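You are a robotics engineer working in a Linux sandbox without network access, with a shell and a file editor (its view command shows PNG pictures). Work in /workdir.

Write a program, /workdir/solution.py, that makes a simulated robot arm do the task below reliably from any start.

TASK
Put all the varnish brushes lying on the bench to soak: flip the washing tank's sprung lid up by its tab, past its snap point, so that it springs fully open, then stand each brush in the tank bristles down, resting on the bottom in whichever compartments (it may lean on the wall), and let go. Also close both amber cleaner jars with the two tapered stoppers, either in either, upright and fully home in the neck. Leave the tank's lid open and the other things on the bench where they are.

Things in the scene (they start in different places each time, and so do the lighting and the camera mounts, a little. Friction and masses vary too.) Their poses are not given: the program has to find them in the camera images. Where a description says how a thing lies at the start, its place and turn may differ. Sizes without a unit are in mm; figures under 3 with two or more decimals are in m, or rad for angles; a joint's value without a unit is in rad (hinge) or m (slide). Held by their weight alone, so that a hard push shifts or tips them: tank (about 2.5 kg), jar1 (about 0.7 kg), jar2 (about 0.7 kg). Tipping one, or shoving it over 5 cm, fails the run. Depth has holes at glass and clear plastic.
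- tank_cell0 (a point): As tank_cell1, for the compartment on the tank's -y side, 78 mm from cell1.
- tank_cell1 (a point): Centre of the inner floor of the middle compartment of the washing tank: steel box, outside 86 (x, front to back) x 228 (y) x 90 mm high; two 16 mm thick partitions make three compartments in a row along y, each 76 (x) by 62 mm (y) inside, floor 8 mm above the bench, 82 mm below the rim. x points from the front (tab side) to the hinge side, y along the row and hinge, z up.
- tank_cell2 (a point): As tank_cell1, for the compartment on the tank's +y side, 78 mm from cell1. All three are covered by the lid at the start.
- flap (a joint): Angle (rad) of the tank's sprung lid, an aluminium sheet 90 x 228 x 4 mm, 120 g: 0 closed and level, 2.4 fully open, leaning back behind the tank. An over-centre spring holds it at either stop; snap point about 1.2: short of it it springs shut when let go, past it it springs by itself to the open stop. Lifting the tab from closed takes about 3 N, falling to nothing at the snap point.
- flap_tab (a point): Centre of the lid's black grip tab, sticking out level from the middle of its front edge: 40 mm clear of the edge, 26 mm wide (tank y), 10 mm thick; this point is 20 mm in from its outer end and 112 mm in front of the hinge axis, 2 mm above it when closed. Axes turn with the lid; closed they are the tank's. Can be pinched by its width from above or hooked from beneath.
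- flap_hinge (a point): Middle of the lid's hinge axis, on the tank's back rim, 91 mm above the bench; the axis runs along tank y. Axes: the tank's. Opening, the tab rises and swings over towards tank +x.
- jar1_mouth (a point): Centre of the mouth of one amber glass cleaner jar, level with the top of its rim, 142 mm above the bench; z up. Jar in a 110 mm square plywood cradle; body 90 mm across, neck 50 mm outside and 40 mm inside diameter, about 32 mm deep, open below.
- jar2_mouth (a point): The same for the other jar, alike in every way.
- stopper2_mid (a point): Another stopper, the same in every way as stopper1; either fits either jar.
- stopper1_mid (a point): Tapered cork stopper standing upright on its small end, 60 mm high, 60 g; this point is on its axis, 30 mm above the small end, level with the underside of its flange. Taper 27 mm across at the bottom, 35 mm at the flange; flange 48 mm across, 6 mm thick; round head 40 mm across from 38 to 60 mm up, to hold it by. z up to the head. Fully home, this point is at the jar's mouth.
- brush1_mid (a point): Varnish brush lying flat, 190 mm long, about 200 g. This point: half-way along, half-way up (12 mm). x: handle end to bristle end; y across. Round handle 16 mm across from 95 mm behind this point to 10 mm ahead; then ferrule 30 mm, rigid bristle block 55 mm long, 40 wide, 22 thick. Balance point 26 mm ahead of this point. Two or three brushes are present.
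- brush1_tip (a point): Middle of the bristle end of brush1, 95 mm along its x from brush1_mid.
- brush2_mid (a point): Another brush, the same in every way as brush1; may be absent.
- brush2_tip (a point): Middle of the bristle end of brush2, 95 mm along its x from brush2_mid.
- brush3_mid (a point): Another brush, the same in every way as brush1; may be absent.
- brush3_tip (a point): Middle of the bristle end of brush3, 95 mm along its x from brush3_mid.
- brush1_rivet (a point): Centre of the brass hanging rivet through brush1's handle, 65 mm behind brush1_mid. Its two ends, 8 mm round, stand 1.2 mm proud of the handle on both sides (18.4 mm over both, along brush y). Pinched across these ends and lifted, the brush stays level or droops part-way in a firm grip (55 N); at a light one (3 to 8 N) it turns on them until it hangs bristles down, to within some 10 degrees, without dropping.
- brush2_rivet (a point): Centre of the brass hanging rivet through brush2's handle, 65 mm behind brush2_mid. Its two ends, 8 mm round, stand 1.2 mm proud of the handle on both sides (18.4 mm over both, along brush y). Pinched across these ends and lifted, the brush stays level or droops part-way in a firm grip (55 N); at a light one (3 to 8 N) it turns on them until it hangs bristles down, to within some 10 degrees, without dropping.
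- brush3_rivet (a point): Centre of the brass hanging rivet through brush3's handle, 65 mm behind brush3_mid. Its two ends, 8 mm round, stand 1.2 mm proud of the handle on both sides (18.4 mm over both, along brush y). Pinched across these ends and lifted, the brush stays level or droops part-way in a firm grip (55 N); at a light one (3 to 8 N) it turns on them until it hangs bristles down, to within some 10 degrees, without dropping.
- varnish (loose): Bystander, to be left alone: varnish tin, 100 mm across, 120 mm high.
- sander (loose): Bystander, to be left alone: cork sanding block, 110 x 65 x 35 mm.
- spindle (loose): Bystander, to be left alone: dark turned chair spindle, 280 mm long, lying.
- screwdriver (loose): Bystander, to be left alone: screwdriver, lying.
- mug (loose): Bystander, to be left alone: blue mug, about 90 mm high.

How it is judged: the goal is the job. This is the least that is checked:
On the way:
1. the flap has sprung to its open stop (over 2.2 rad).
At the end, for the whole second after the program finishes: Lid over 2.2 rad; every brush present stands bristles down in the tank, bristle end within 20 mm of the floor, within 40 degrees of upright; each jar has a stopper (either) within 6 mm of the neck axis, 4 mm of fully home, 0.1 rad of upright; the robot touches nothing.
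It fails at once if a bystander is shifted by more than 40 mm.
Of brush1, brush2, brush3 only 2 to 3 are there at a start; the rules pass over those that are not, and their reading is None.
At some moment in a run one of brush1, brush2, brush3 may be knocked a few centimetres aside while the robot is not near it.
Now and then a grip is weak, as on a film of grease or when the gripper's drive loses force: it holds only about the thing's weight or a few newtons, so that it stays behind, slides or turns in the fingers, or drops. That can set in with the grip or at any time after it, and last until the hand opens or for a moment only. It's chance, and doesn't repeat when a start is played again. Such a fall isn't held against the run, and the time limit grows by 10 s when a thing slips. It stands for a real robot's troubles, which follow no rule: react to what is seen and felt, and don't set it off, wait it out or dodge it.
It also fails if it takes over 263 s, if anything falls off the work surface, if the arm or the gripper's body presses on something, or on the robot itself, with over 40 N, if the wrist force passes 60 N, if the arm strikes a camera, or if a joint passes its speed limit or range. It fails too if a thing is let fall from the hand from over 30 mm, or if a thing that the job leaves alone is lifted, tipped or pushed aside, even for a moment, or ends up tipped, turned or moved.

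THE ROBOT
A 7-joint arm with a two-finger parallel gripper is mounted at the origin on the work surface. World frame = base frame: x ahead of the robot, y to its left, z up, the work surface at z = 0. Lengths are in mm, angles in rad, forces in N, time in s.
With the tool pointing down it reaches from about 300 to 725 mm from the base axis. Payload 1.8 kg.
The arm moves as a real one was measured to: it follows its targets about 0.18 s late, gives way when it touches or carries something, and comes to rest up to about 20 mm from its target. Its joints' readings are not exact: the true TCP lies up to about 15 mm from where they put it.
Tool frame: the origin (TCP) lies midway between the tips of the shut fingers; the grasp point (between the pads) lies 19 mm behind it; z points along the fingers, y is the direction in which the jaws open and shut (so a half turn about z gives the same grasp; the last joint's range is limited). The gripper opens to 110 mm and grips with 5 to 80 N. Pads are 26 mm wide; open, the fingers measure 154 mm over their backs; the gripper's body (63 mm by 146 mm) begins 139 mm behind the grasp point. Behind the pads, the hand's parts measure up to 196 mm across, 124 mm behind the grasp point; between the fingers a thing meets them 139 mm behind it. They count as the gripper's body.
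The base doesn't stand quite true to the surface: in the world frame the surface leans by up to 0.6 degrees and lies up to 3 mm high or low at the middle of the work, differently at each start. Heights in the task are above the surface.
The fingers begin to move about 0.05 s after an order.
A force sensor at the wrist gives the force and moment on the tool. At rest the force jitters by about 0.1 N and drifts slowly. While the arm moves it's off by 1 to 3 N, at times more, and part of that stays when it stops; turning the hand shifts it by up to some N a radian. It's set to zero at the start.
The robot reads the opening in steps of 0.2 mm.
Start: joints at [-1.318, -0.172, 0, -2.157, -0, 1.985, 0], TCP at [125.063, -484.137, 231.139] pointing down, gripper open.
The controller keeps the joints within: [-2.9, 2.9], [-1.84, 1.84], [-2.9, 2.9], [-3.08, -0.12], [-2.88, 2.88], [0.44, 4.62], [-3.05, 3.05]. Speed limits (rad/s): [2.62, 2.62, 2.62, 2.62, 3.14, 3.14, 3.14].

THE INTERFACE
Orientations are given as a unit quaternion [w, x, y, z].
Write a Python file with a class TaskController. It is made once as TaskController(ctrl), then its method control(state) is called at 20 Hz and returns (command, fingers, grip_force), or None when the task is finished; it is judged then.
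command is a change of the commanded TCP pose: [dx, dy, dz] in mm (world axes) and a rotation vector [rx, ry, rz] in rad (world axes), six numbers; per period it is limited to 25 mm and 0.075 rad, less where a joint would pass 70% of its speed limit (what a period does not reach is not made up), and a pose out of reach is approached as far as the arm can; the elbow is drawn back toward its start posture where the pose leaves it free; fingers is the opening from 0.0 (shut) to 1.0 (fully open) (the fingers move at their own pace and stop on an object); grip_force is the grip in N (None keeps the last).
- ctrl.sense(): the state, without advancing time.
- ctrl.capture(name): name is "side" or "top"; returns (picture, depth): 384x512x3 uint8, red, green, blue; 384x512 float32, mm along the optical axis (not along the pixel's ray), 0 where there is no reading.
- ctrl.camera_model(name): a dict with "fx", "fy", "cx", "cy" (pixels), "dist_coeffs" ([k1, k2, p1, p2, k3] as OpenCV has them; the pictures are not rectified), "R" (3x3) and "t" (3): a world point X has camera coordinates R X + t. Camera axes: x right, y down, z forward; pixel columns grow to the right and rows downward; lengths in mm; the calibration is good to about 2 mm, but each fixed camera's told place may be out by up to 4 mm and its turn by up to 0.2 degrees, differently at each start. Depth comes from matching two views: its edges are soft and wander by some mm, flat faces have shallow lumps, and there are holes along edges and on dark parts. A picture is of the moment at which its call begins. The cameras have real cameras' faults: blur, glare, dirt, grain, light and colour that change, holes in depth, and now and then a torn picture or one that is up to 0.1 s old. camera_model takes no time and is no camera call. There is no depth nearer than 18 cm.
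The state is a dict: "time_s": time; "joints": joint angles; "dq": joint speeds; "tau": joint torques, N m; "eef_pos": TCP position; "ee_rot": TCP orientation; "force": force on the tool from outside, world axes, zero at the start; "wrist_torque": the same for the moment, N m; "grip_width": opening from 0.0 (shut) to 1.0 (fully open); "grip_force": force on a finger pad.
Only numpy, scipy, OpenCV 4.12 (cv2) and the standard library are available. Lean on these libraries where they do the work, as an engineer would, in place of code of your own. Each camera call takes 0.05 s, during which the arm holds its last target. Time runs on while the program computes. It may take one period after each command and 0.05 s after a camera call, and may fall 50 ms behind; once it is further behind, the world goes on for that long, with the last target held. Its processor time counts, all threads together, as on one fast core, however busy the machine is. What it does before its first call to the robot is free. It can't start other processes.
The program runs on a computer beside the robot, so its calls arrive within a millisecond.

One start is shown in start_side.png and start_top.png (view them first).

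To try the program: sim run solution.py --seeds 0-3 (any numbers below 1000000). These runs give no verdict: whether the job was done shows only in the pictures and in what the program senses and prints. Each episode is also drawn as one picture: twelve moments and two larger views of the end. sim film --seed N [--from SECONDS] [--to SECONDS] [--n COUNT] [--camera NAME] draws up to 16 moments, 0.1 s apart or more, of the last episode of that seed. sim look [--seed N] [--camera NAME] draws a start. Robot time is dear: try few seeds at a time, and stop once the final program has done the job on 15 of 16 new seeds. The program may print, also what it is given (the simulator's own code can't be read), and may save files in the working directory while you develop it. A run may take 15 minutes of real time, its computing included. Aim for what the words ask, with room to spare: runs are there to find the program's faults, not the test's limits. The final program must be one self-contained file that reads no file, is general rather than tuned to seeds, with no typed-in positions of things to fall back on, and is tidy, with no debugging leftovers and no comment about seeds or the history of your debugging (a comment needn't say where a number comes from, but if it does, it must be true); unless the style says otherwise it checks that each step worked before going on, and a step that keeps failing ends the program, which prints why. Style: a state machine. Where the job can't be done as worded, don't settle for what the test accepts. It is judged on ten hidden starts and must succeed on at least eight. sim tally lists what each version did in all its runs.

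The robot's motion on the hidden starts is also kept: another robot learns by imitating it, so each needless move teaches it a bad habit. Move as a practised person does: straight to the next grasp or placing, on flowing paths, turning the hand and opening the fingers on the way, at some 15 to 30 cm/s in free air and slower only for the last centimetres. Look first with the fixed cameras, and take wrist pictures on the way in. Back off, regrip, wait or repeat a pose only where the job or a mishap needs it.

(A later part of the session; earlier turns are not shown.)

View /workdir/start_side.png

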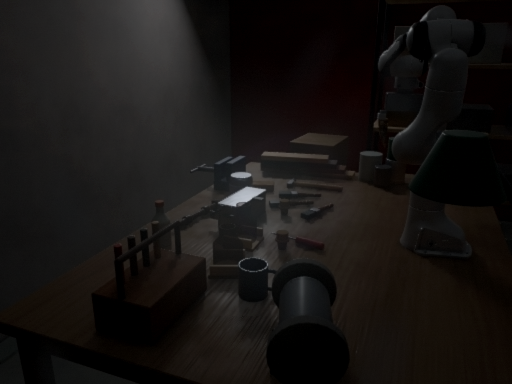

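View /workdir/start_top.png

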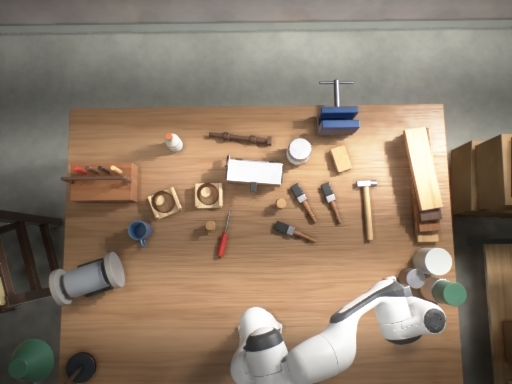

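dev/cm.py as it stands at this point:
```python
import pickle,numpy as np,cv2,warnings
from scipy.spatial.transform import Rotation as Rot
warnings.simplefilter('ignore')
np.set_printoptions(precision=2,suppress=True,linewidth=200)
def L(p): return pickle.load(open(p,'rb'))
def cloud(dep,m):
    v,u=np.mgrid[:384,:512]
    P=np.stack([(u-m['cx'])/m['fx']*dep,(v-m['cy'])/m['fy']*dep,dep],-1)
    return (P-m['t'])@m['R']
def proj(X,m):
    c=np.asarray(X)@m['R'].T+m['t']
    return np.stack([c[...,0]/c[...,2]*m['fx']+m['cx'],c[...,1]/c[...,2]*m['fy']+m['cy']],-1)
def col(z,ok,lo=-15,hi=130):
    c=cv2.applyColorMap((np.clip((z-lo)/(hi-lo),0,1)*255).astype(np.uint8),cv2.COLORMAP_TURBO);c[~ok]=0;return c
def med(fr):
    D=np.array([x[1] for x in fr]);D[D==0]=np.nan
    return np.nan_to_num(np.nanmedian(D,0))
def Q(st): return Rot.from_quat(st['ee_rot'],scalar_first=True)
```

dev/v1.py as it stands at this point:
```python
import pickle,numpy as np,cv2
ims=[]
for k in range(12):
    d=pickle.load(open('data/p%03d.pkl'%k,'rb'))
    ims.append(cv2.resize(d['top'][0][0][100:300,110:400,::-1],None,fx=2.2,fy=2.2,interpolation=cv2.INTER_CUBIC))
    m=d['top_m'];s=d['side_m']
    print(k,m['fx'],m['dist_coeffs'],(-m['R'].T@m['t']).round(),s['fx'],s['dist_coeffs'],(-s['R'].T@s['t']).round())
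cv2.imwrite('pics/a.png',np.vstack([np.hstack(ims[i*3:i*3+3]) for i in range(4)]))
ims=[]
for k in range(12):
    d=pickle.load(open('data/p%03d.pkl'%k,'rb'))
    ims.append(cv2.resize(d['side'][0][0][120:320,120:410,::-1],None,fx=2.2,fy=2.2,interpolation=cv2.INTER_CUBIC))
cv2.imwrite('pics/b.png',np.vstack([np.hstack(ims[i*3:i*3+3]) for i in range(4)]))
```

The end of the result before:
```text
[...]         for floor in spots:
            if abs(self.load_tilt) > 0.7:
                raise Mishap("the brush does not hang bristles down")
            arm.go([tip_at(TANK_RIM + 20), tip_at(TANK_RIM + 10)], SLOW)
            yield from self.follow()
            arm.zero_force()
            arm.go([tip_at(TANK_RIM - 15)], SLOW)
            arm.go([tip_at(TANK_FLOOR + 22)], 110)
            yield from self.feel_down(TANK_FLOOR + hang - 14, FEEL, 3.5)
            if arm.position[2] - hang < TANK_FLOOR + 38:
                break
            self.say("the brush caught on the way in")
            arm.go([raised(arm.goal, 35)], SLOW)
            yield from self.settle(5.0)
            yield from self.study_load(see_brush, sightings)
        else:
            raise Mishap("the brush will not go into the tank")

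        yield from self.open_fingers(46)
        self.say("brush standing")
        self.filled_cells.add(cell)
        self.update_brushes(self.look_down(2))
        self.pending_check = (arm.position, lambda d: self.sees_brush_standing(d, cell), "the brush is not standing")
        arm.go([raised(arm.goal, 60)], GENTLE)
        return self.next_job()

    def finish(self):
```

```bash
cd /workdir && sim run solution.py --seeds 100-103 2>&1 | cut -c1-200
```

```text
seed 100: ran (43.35 s, 0.6 s of it while the program computed)
  peaks (forces smoothed over 0.04 s; joint_speed as a share of its limit): {'wrist_N': 9.07, 'joint_speed': 0.42}
  printed:
      0.07 s  found 1 tank, 2 jars, 2 stoppers, 2 brushes
      7.00 s  lid open
     13.95 s  stopper seated
     20.45 s  stopper seated
     31.15 s  brush standing
     40.83 s  brush standing
     41.90 s  done: lid open, 2 jars closed, 2 brushes in the tank
seed 101: ran (75.48 s, 1.62 s of it while the program computed)
  peaks (forces smoothed over 0.04 s; joint_speed as a share of its limit): {'wrist_N': 14.47, 'joint_speed': 0.38}
  printed:
      0.08 s  found 1 tank, 2 jars, 2 stoppers, 2 brushes
      7.70 s  lid open
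     13.95 s  stopper seated
     17.85 s  seat_stopper: weak grip on the stopper
     23.50 s  stopper seated
     34.77 s  brush standing
     38.02 s  reach_brush: the fingers came down on something
     38.77 s  recover: ran into something
     42.72 s  lid open, 2 jars closed, 1 brushes standing; to pick up: 0 stoppers, 1 brushes
     46.22 s  reach_brush: the fingers came down on something
     49.52 s  lid open, 2 jars closed, 1 brushes standing; to pick up: 0 stoppers, 1 brushes
     53.33 s  reach_brush: the fingers came down on something
     54.02 s  recover: ran into something
     57.02 s  lid open, 2 jars closed, 1 brushes standing; to pick up: 0 stoppers, 1 brushes
     60.62 s  reach_brush: the fingers came down on something
     63.77 s  lid open, 2 jars closed, 1 brushes standing; to pick up: 0 stoppers, 1 brushes
     67.40 s  reach_brush: the fingers came down on something
     70.55 s  lid open, 2 jars closed, 1 brushes standing; to pick up: 0 stoppers, 1 brushes
     74.17 s  reach_brush: the fingers came down on something
     74.17 s  giving up: reach_brush keeps failing
seed 102: ran (54.78 s, 0.78 s of it while the program computed)
  peaks (forces smoothed over 0.04 s; joint_speed as a share of its limit): {'wrist_N': 9.74, 'joint_speed': 0.29}
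  printed:
      0.07 s  found 1 tank, 2 jars, 2 stoppers, 3 brushes
      7.43 s  lid open
     14.48 s  stopper seated
     21.18 s  stopper seated
     31.86 s  brush standing
     41.58 s  brush standing
     52.27 s  brush standing
     53.33 s  done: lid open, 2 jars closed, 3 brushes in the tank
seed 103: ran (45.56 s, 0.66 s of it while the program computed)
  peaks (forces smoothed over 0.04 s; joint_speed as a share of its limit): {'wrist_N': 7.46, 'joint_speed': 0.33}
  printed:
      0.07 s  found 1 tank, 2 jars, 2 stoppers, 2 brushes
      7.17 s  lid open
     11.82 s  the stopper slid in the fingers
     15.22 s  stopper seated
     19.12 s  the stopper slid in the fingers
     23.07 s  stopper seated
     33.27 s  brush standing
     43.04 s  brush standing
     44.11 s  done: lid open, 2 jars closed, 2 brushes in the tank
seed 100 drawn, picture: /workdir/pics/film_34_100.png
seed 101 drawn, picture: /workdir/pics/film_34_101.png
seed 102 drawn, picture: /workdir/pics/film_34_102.png
seed 103 drawn, picture: /workdir/pics/film_34_103.png
4 run
```

View /workdir/pics/film_34_101.png

```bash
cd /workdir && sim tally | tail -2; sim film --seed 101 --from 33 --to 43 --n 12 --camera top; sim look --seed 101 --camera top
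```

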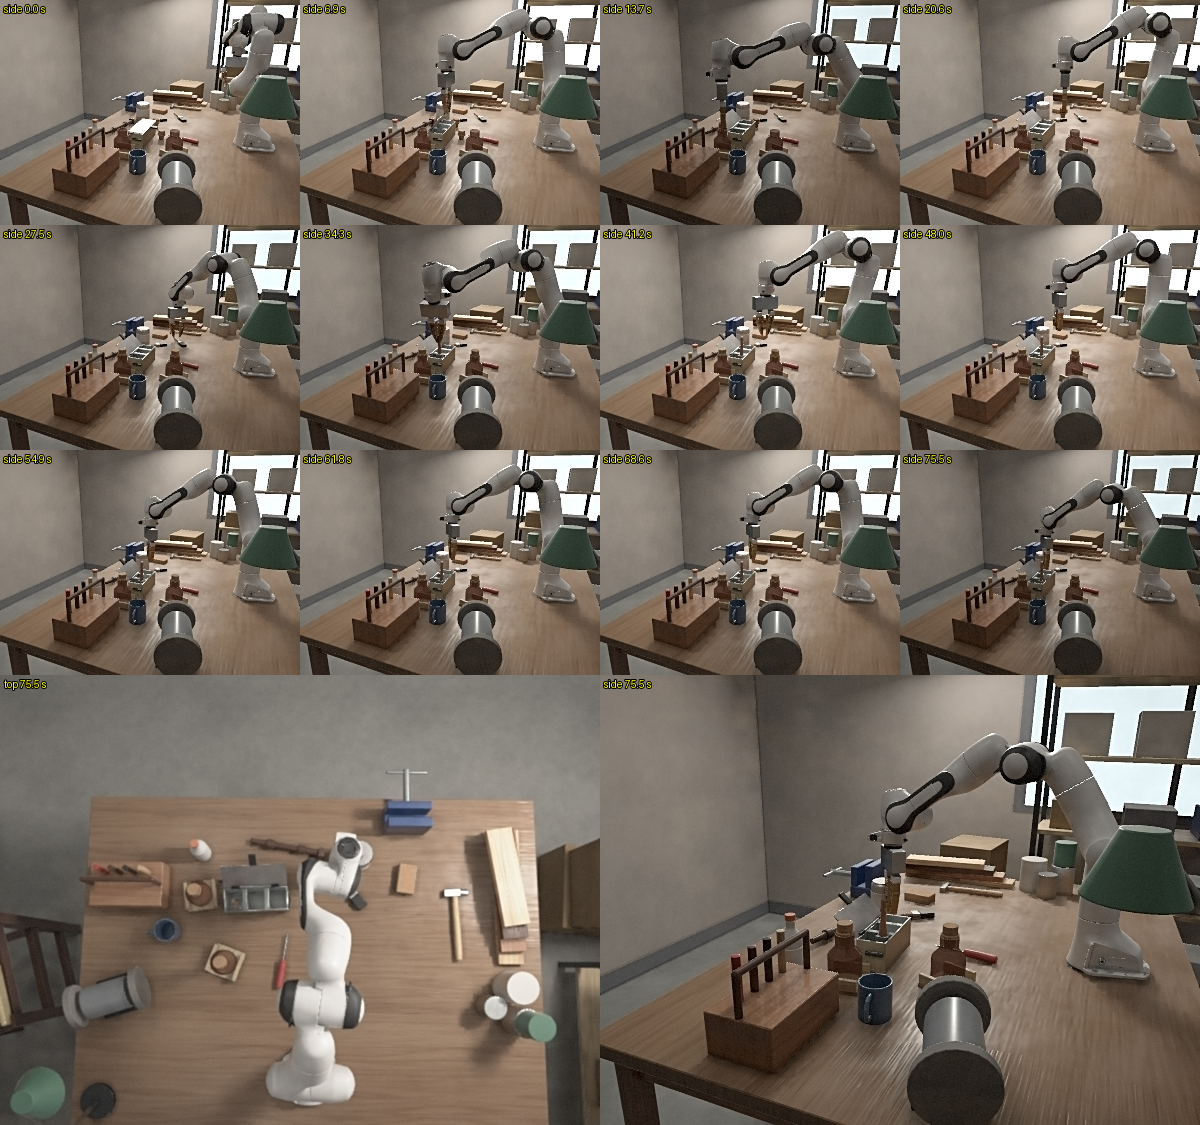

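```text
version 9, dev/drop.py: 2 runs, on seeds 7-8; peak wrist force 16 N, highest fall 92 mm, largest shift of a thing to be left alone 0 mm
version 10, solution.py as it stands: 4 runs, on seeds 100-103; peak wrist force 14 N, highest fall 0 mm, largest shift of a thing to be left alone 8 mm
picture: /workdir/pics/part_1_101.png
picture: /workdir/pics/look_3.png
```

View /workdir/pics/part_1_101.png

View /workdir/pics/look_3.png

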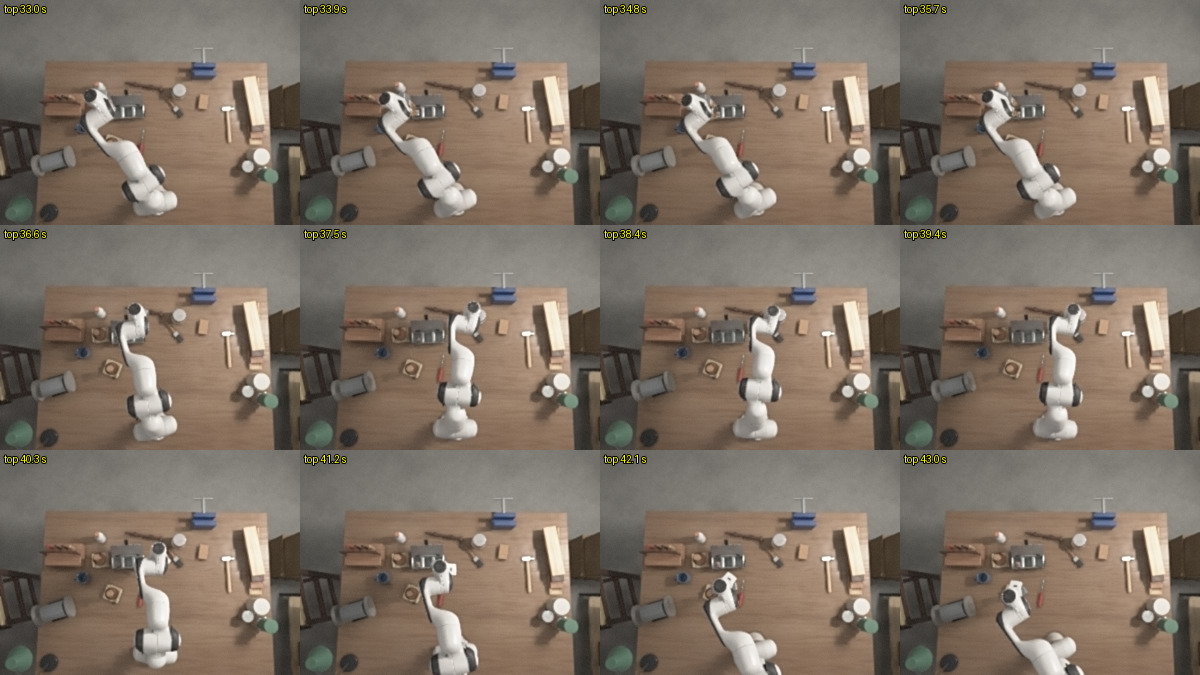

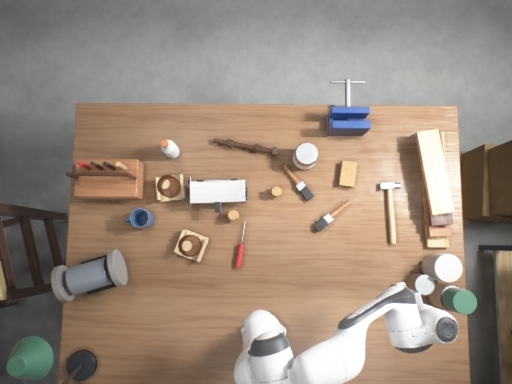

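```bash
cd /workdir && mkdir -p data/st && cat > dev/probe2.py <<'E'
import pickle, numpy as np
class TaskController:
    def __init__(s, c): s.c = c
    def control(s, st):
        c = s.c
        top = [c.capture('top') for _ in range(4)]
        side = [c.capture('side')[1] for _ in range(3)]
        m = {n: c.camera_model(n) for n in ('top', 'side')}
        key = '%d_%d' % (abs(m['top']['t'][0])*10, m['top']['t'][1]*10)
        print('key', key)
        pickle.dump(dict(m=m, st=st, top=top, side=side), open('/workdir/data/st/%s.pkl' % key, 'wb'))
        return None
E
time sim run dev/probe2.py --seeds 101 | grep key; time sim run dev/probe2.py --seeds 200-229 2>&1 | grep -i 'key\|^seed.*ran' | paste - - | awk '{print $2,$NF}' | tee data/st/keys.txt | tr '\n' ' '
```

```text
    key 316_5762
200: 204_5902 201: 135_6063 202: 69_6097 203: 381_5981 204: 63_6199 205: 477_5904 206: 456_6084 207: 85_5792 208: 156_5725 209: 493_5998 210: 157_5951 211: 95_5681 212: 412_5980 213: 79_5984 214: 297_5953 215: 51_6096 216: 250_5713 217: 353_5866 218: 83_5773 219: 468_5966 220: 474_5790 221: 58_6088 222: 241_6024 223: 302_5911 224: 73_5933 225: 90_5996 226: 386_5969 227: 187_5763 228: 337_5748 229: 621_6015 

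real	0m4.955s
user	0m0.031s
sys	0m0.008s

real	1m1.091s
user	0m0.042s
sys	0m0.012s
```

```bash
cd /workdir && echo "101: 316_5762" >> data/st/keys.txt && cat > dev/t_starts.py <<'E'
import sys;sys.path[:0]=['dev','.']
from cm import *
import full as S, io, contextlib
def load(key):
    d=L('data/st/%s.pkl'%key)
    class Ctl:
        i=0
        def camera_model(s,n):return d['m'][n]
        def sense(s):return d['st']
        def capture(s,n):
            s.i+=1
            return d['top'][s.i%4] if n=='top' else (None,d['side'][s.i%3])
    T=S.TaskController(Ctl());T.arm=S.Arm(d['st'],T.calibration)
    o=io.StringIO()
    with contextlib.redirect_stdout(o):
        for _ in T.survey():pass
    return T,d,o.getvalue().strip()
KEYS=[l.split() for l in open('data/st/keys.txt')]
if __name__=='__main__':
  ims=[]
  for seed,key in KEYS:
    T,d,msg=load(key)
    im=np.mean([p[0] for p in d['top']],0)[...,::-1];im=cv2.resize((im*200/np.percentile(im[130:280,130:350],90)).clip(0,255).astype(np.uint8),None,fx=1.5,fy=1.5,interpolation=2)
    P=lambda p:tuple(((T.top.project(p)+.5)*1.5).astype(int).tolist())
    for b in T.brushes:cv2.circle(im,P(S.on_brush(b,-65)),3,(0,255,0),-1)
    for s in T.stoppers:cv2.circle(im,P(s.mid),2,(255,0,0),-1)
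    im=im[185:435,200:580].copy();cv2.putText(im,seed,(3,14),0,.5,(0,255,255));ims.append(im)
    if T.bench is None: print(seed,msg);continue
    tab=T.tab_path()[0];g=np.r_[tab,T.nearest_yaw(T.tank[2],tab),0]
    ct=T.obstacles.without(tab-20*S.heading(T.tank[2]),tab+10*S.heading(T.tank[2]),30).clearance(g,60)
    T.lid_open=True;T.mark_known_obstacles()
    cs=[T.around_stopper(s).clearance(T.head_grasp(s),66) for s in T.stoppers]
    for s in T.stoppers:T.obstacles=T.around_stopper(s)
    cb=[T.rivet_grasp(b) for b in T.brushes]
    print(seed,msg[16:],'tab %.0f'%ct,'stop',np.round(cs),'brush',[(round(float(c[-1])),c[1],round(float(c[0][4]),2)) for c in cb],'r',[round(np.hypot(*c[0][:2])) for c in cb])
  ims+=[ims[0]*0]*(-len(ims)%4)
  R=[np.hstack(ims[i:i+4]) for i in range(0,len(ims),4)]
  cv2.imwrite('pics/a.png',np.vstack(R[:4]));cv2.imwrite('pics/b.png',np.vstack(R[4:]))
E
python dev/t_starts.py
```

View /workdir/pics/a.png

View /workdir/pics/b.png

```text
200: tank, 2 jars, 2 stoppers, 2 brushes tab 15 stop [25. 16.] brush [(25, 46, 0.0), (25, 46, 0.0)] r [501, 604]
201: tank, 2 jars, 2 stoppers, 3 brushes tab 8 stop [25. 25.] brush [(11, 46, 0.0), (25, 46, 0.0), (25, 46, 0.0)] r [667, 611, 525]
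202: tank, 2 jars, 2 stoppers, 3 brushes tab 8 stop [19. 25.] brush [(25, 46, 0.0), (19, 46, 0.0), (25, 46, 0.0)] r [593, 705, 426]
203: tank, 2 jars, 2 stoppers, 3 brushes tab 11 stop [25. 17.] brush [(25, 46, 0.0), (25, 46, 0.0), (25, 46, 0.0)] r [608, 485, 580]
204: tank, 2 jars, 2 stoppers, 2 brushes tab 10 stop [25. 17.] brush [(25, 46, 0.0), (25, 46, 0.0)] r [689, 622]
205: tank, 2 jars, 2 stoppers, 3 brushes tab 12 stop [25. 25.] brush [(25, 46, 0.0), (25, 46, 0.0), (6, 30, 0.0)] r [617, 657, 634]
206: tank, 2 jars, 2 stoppers, 3 brushes tab 14 stop [25. 25.] brush [(25, 46, 0.0), (20, 46, 0.0), (25, 46, 0.0)] r [535, 512, 560]
207: tank, 2 jars, 2 stoppers, 2 brushes tab 12 stop [25. 25.] brush [(25, 46, 0.0), (25, 46, 0.0)] r [605, 461]
208: tank, 2 jars, 2 stoppers, 3 brushes tab 12 stop [25. 15.] brush [(10, 46, 0.0), (25, 46, 0.0), (25, 46, 0.0)] r [665, 466, 615]
209: tank, 2 jars, 2 stoppers, 3 brushes tab 12 stop [25. 25.] brush [(25, 46, 0.0), (25, 46, 0.0), (19, 46, 0.0)] r [563, 502, 672]
210: tank, 2 jars, 2 stoppers, 3 brushes tab 10 stop [25. 19.] brush [(25, 46, 0.0), (19, 46, 0.0), (25, 46, 0.0)] r [563, 634, 689]
211: tank, 2 jars, 2 stoppers, 3 brushes tab 10 stop [16. 25.] brush [(25, 46, 0.0), (25, 46, 0.0), (25, 46, 0.0)] r [600, 547, 710]
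212: tank, 2 jars, 2 stoppers, 2 brushes tab 9 stop [25. 20.] brush [(25, 46, 0.0), (25, 46, 0.0)] r [534, 538]
213: tank, 2 jars, 2 stoppers, 3 brushes tab 11 stop [25. 25.] brush [(25, 46, 0.0), (-1, 38, 0.0), (25, 46, 0.0)] r [638, 601, 579]
214: tank, 2 jars, 2 stoppers, 3 brushes tab 10 stop [25. 14.] brush [(25, 46, 0.0), (6, 46, 0.0), (25, 46, 0.0)] r [655, 621, 575]
215: tank, 2 jars, 2 stoppers, 3 brushes tab 11 stop [25. 25.] brush [(25, 46, 0.0), (25, 46, 0.0), (25, 46, 0.0)] r [502, 709, 490]
216: tank, 2 jars, 2 stoppers, 3 brushes tab 10 stop [25. 17.] brush [(-20, 46, 0.0), (9, 38, 0.0), (25, 46, 0.0)] r [640, 626, 631]
217: tank, 2 jars, 2 stoppers, 2 brushes tab 10 stop [25. 13.] brush [(25, 46, 0.0), (25, 46, 0.0)] r [710, 626]
218: tank, 2 jars, 2 stoppers, 2 brushes tab 11 stop [25. 25.] brush [(25, 46, 0.0), (16, 46, 0.0)] r [620, 654]
219: tank, 2 jars, 2 stoppers, 2 brushes tab 14 stop [25. 16.] brush [(25, 46, 0.0), (25, 46, 0.0)] r [518, 627]
220: tank, 2 jars, 2 stoppers, 3 brushes tab 11 stop [18. 25.] brush [(25, 46, 0.0), (25, 46, 0.0), (25, 46, 0.0)] r [702, 499, 632]
221: tank, 2 jars, 2 stoppers, 2 brushes tab 10 stop [14. 25.] brush [(25, 46, 0.0), (17, 46, 0.0)] r [622, 558]
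222: tank, 2 jars, 2 stoppers, 3 brushes tab 13 stop [13. 13.] brush [(25, 46, 0.0), (25, 46, 0.0), (25, 46, 0.0)] r [595, 548, 598]
223: tank, 2 jars, 2 stoppers, 2 brushes tab 12 stop [25. 25.] brush [(25, 46, 0.0), (25, 46, 0.0)] r [551, 668]
224: tank, 2 jars, 2 stoppers, 2 brushes tab 12 stop [25. 25.] brush [(12, 46, 0.0), (25, 46, 0.0)] r [600, 488]
225: tank, 2 jars, 2 stoppers, 3 brushes tab 8 stop [ 9. 25.] brush [(4, 30, 0.0), (25, 46, 0.0), (25, 46, 0.0)] r [645, 656, 627]
226: tank, 2 jars, 2 stoppers, 2 brushes tab 10 stop [12. 14.] brush [(4, 46, 0.0), (25, 46, 0.0)] r [628, 582]
227: tank, 2 jars, 2 stoppers, 3 brushes tab 8 stop [25. 17.] brush [(25, 46, 0.0), (25, 46, 0.0), (2, 38, 0.0)] r [555, 474, 524]
228: tank, 2 jars, 2 stoppers, 3 brushes tab 11 stop [25. 15.] brush [(25, 46, 0.0), (25, 46, 0.0), (14, 46, 0.0)] r [695, 618, 564]
229: tank, 2 jars, 2 stoppers, 2 brushes tab 9 stop [16. 25.] brush [(25, 46, 0.0), (25, 46, 0.0)] r [486, 603]
101: tank, 2 jars, 2 stoppers, 2 brushes tab 13 stop [25. 15.] brush [(-13, 30, 0.0), (25, 46, 0.0)] r [683, 627]
```

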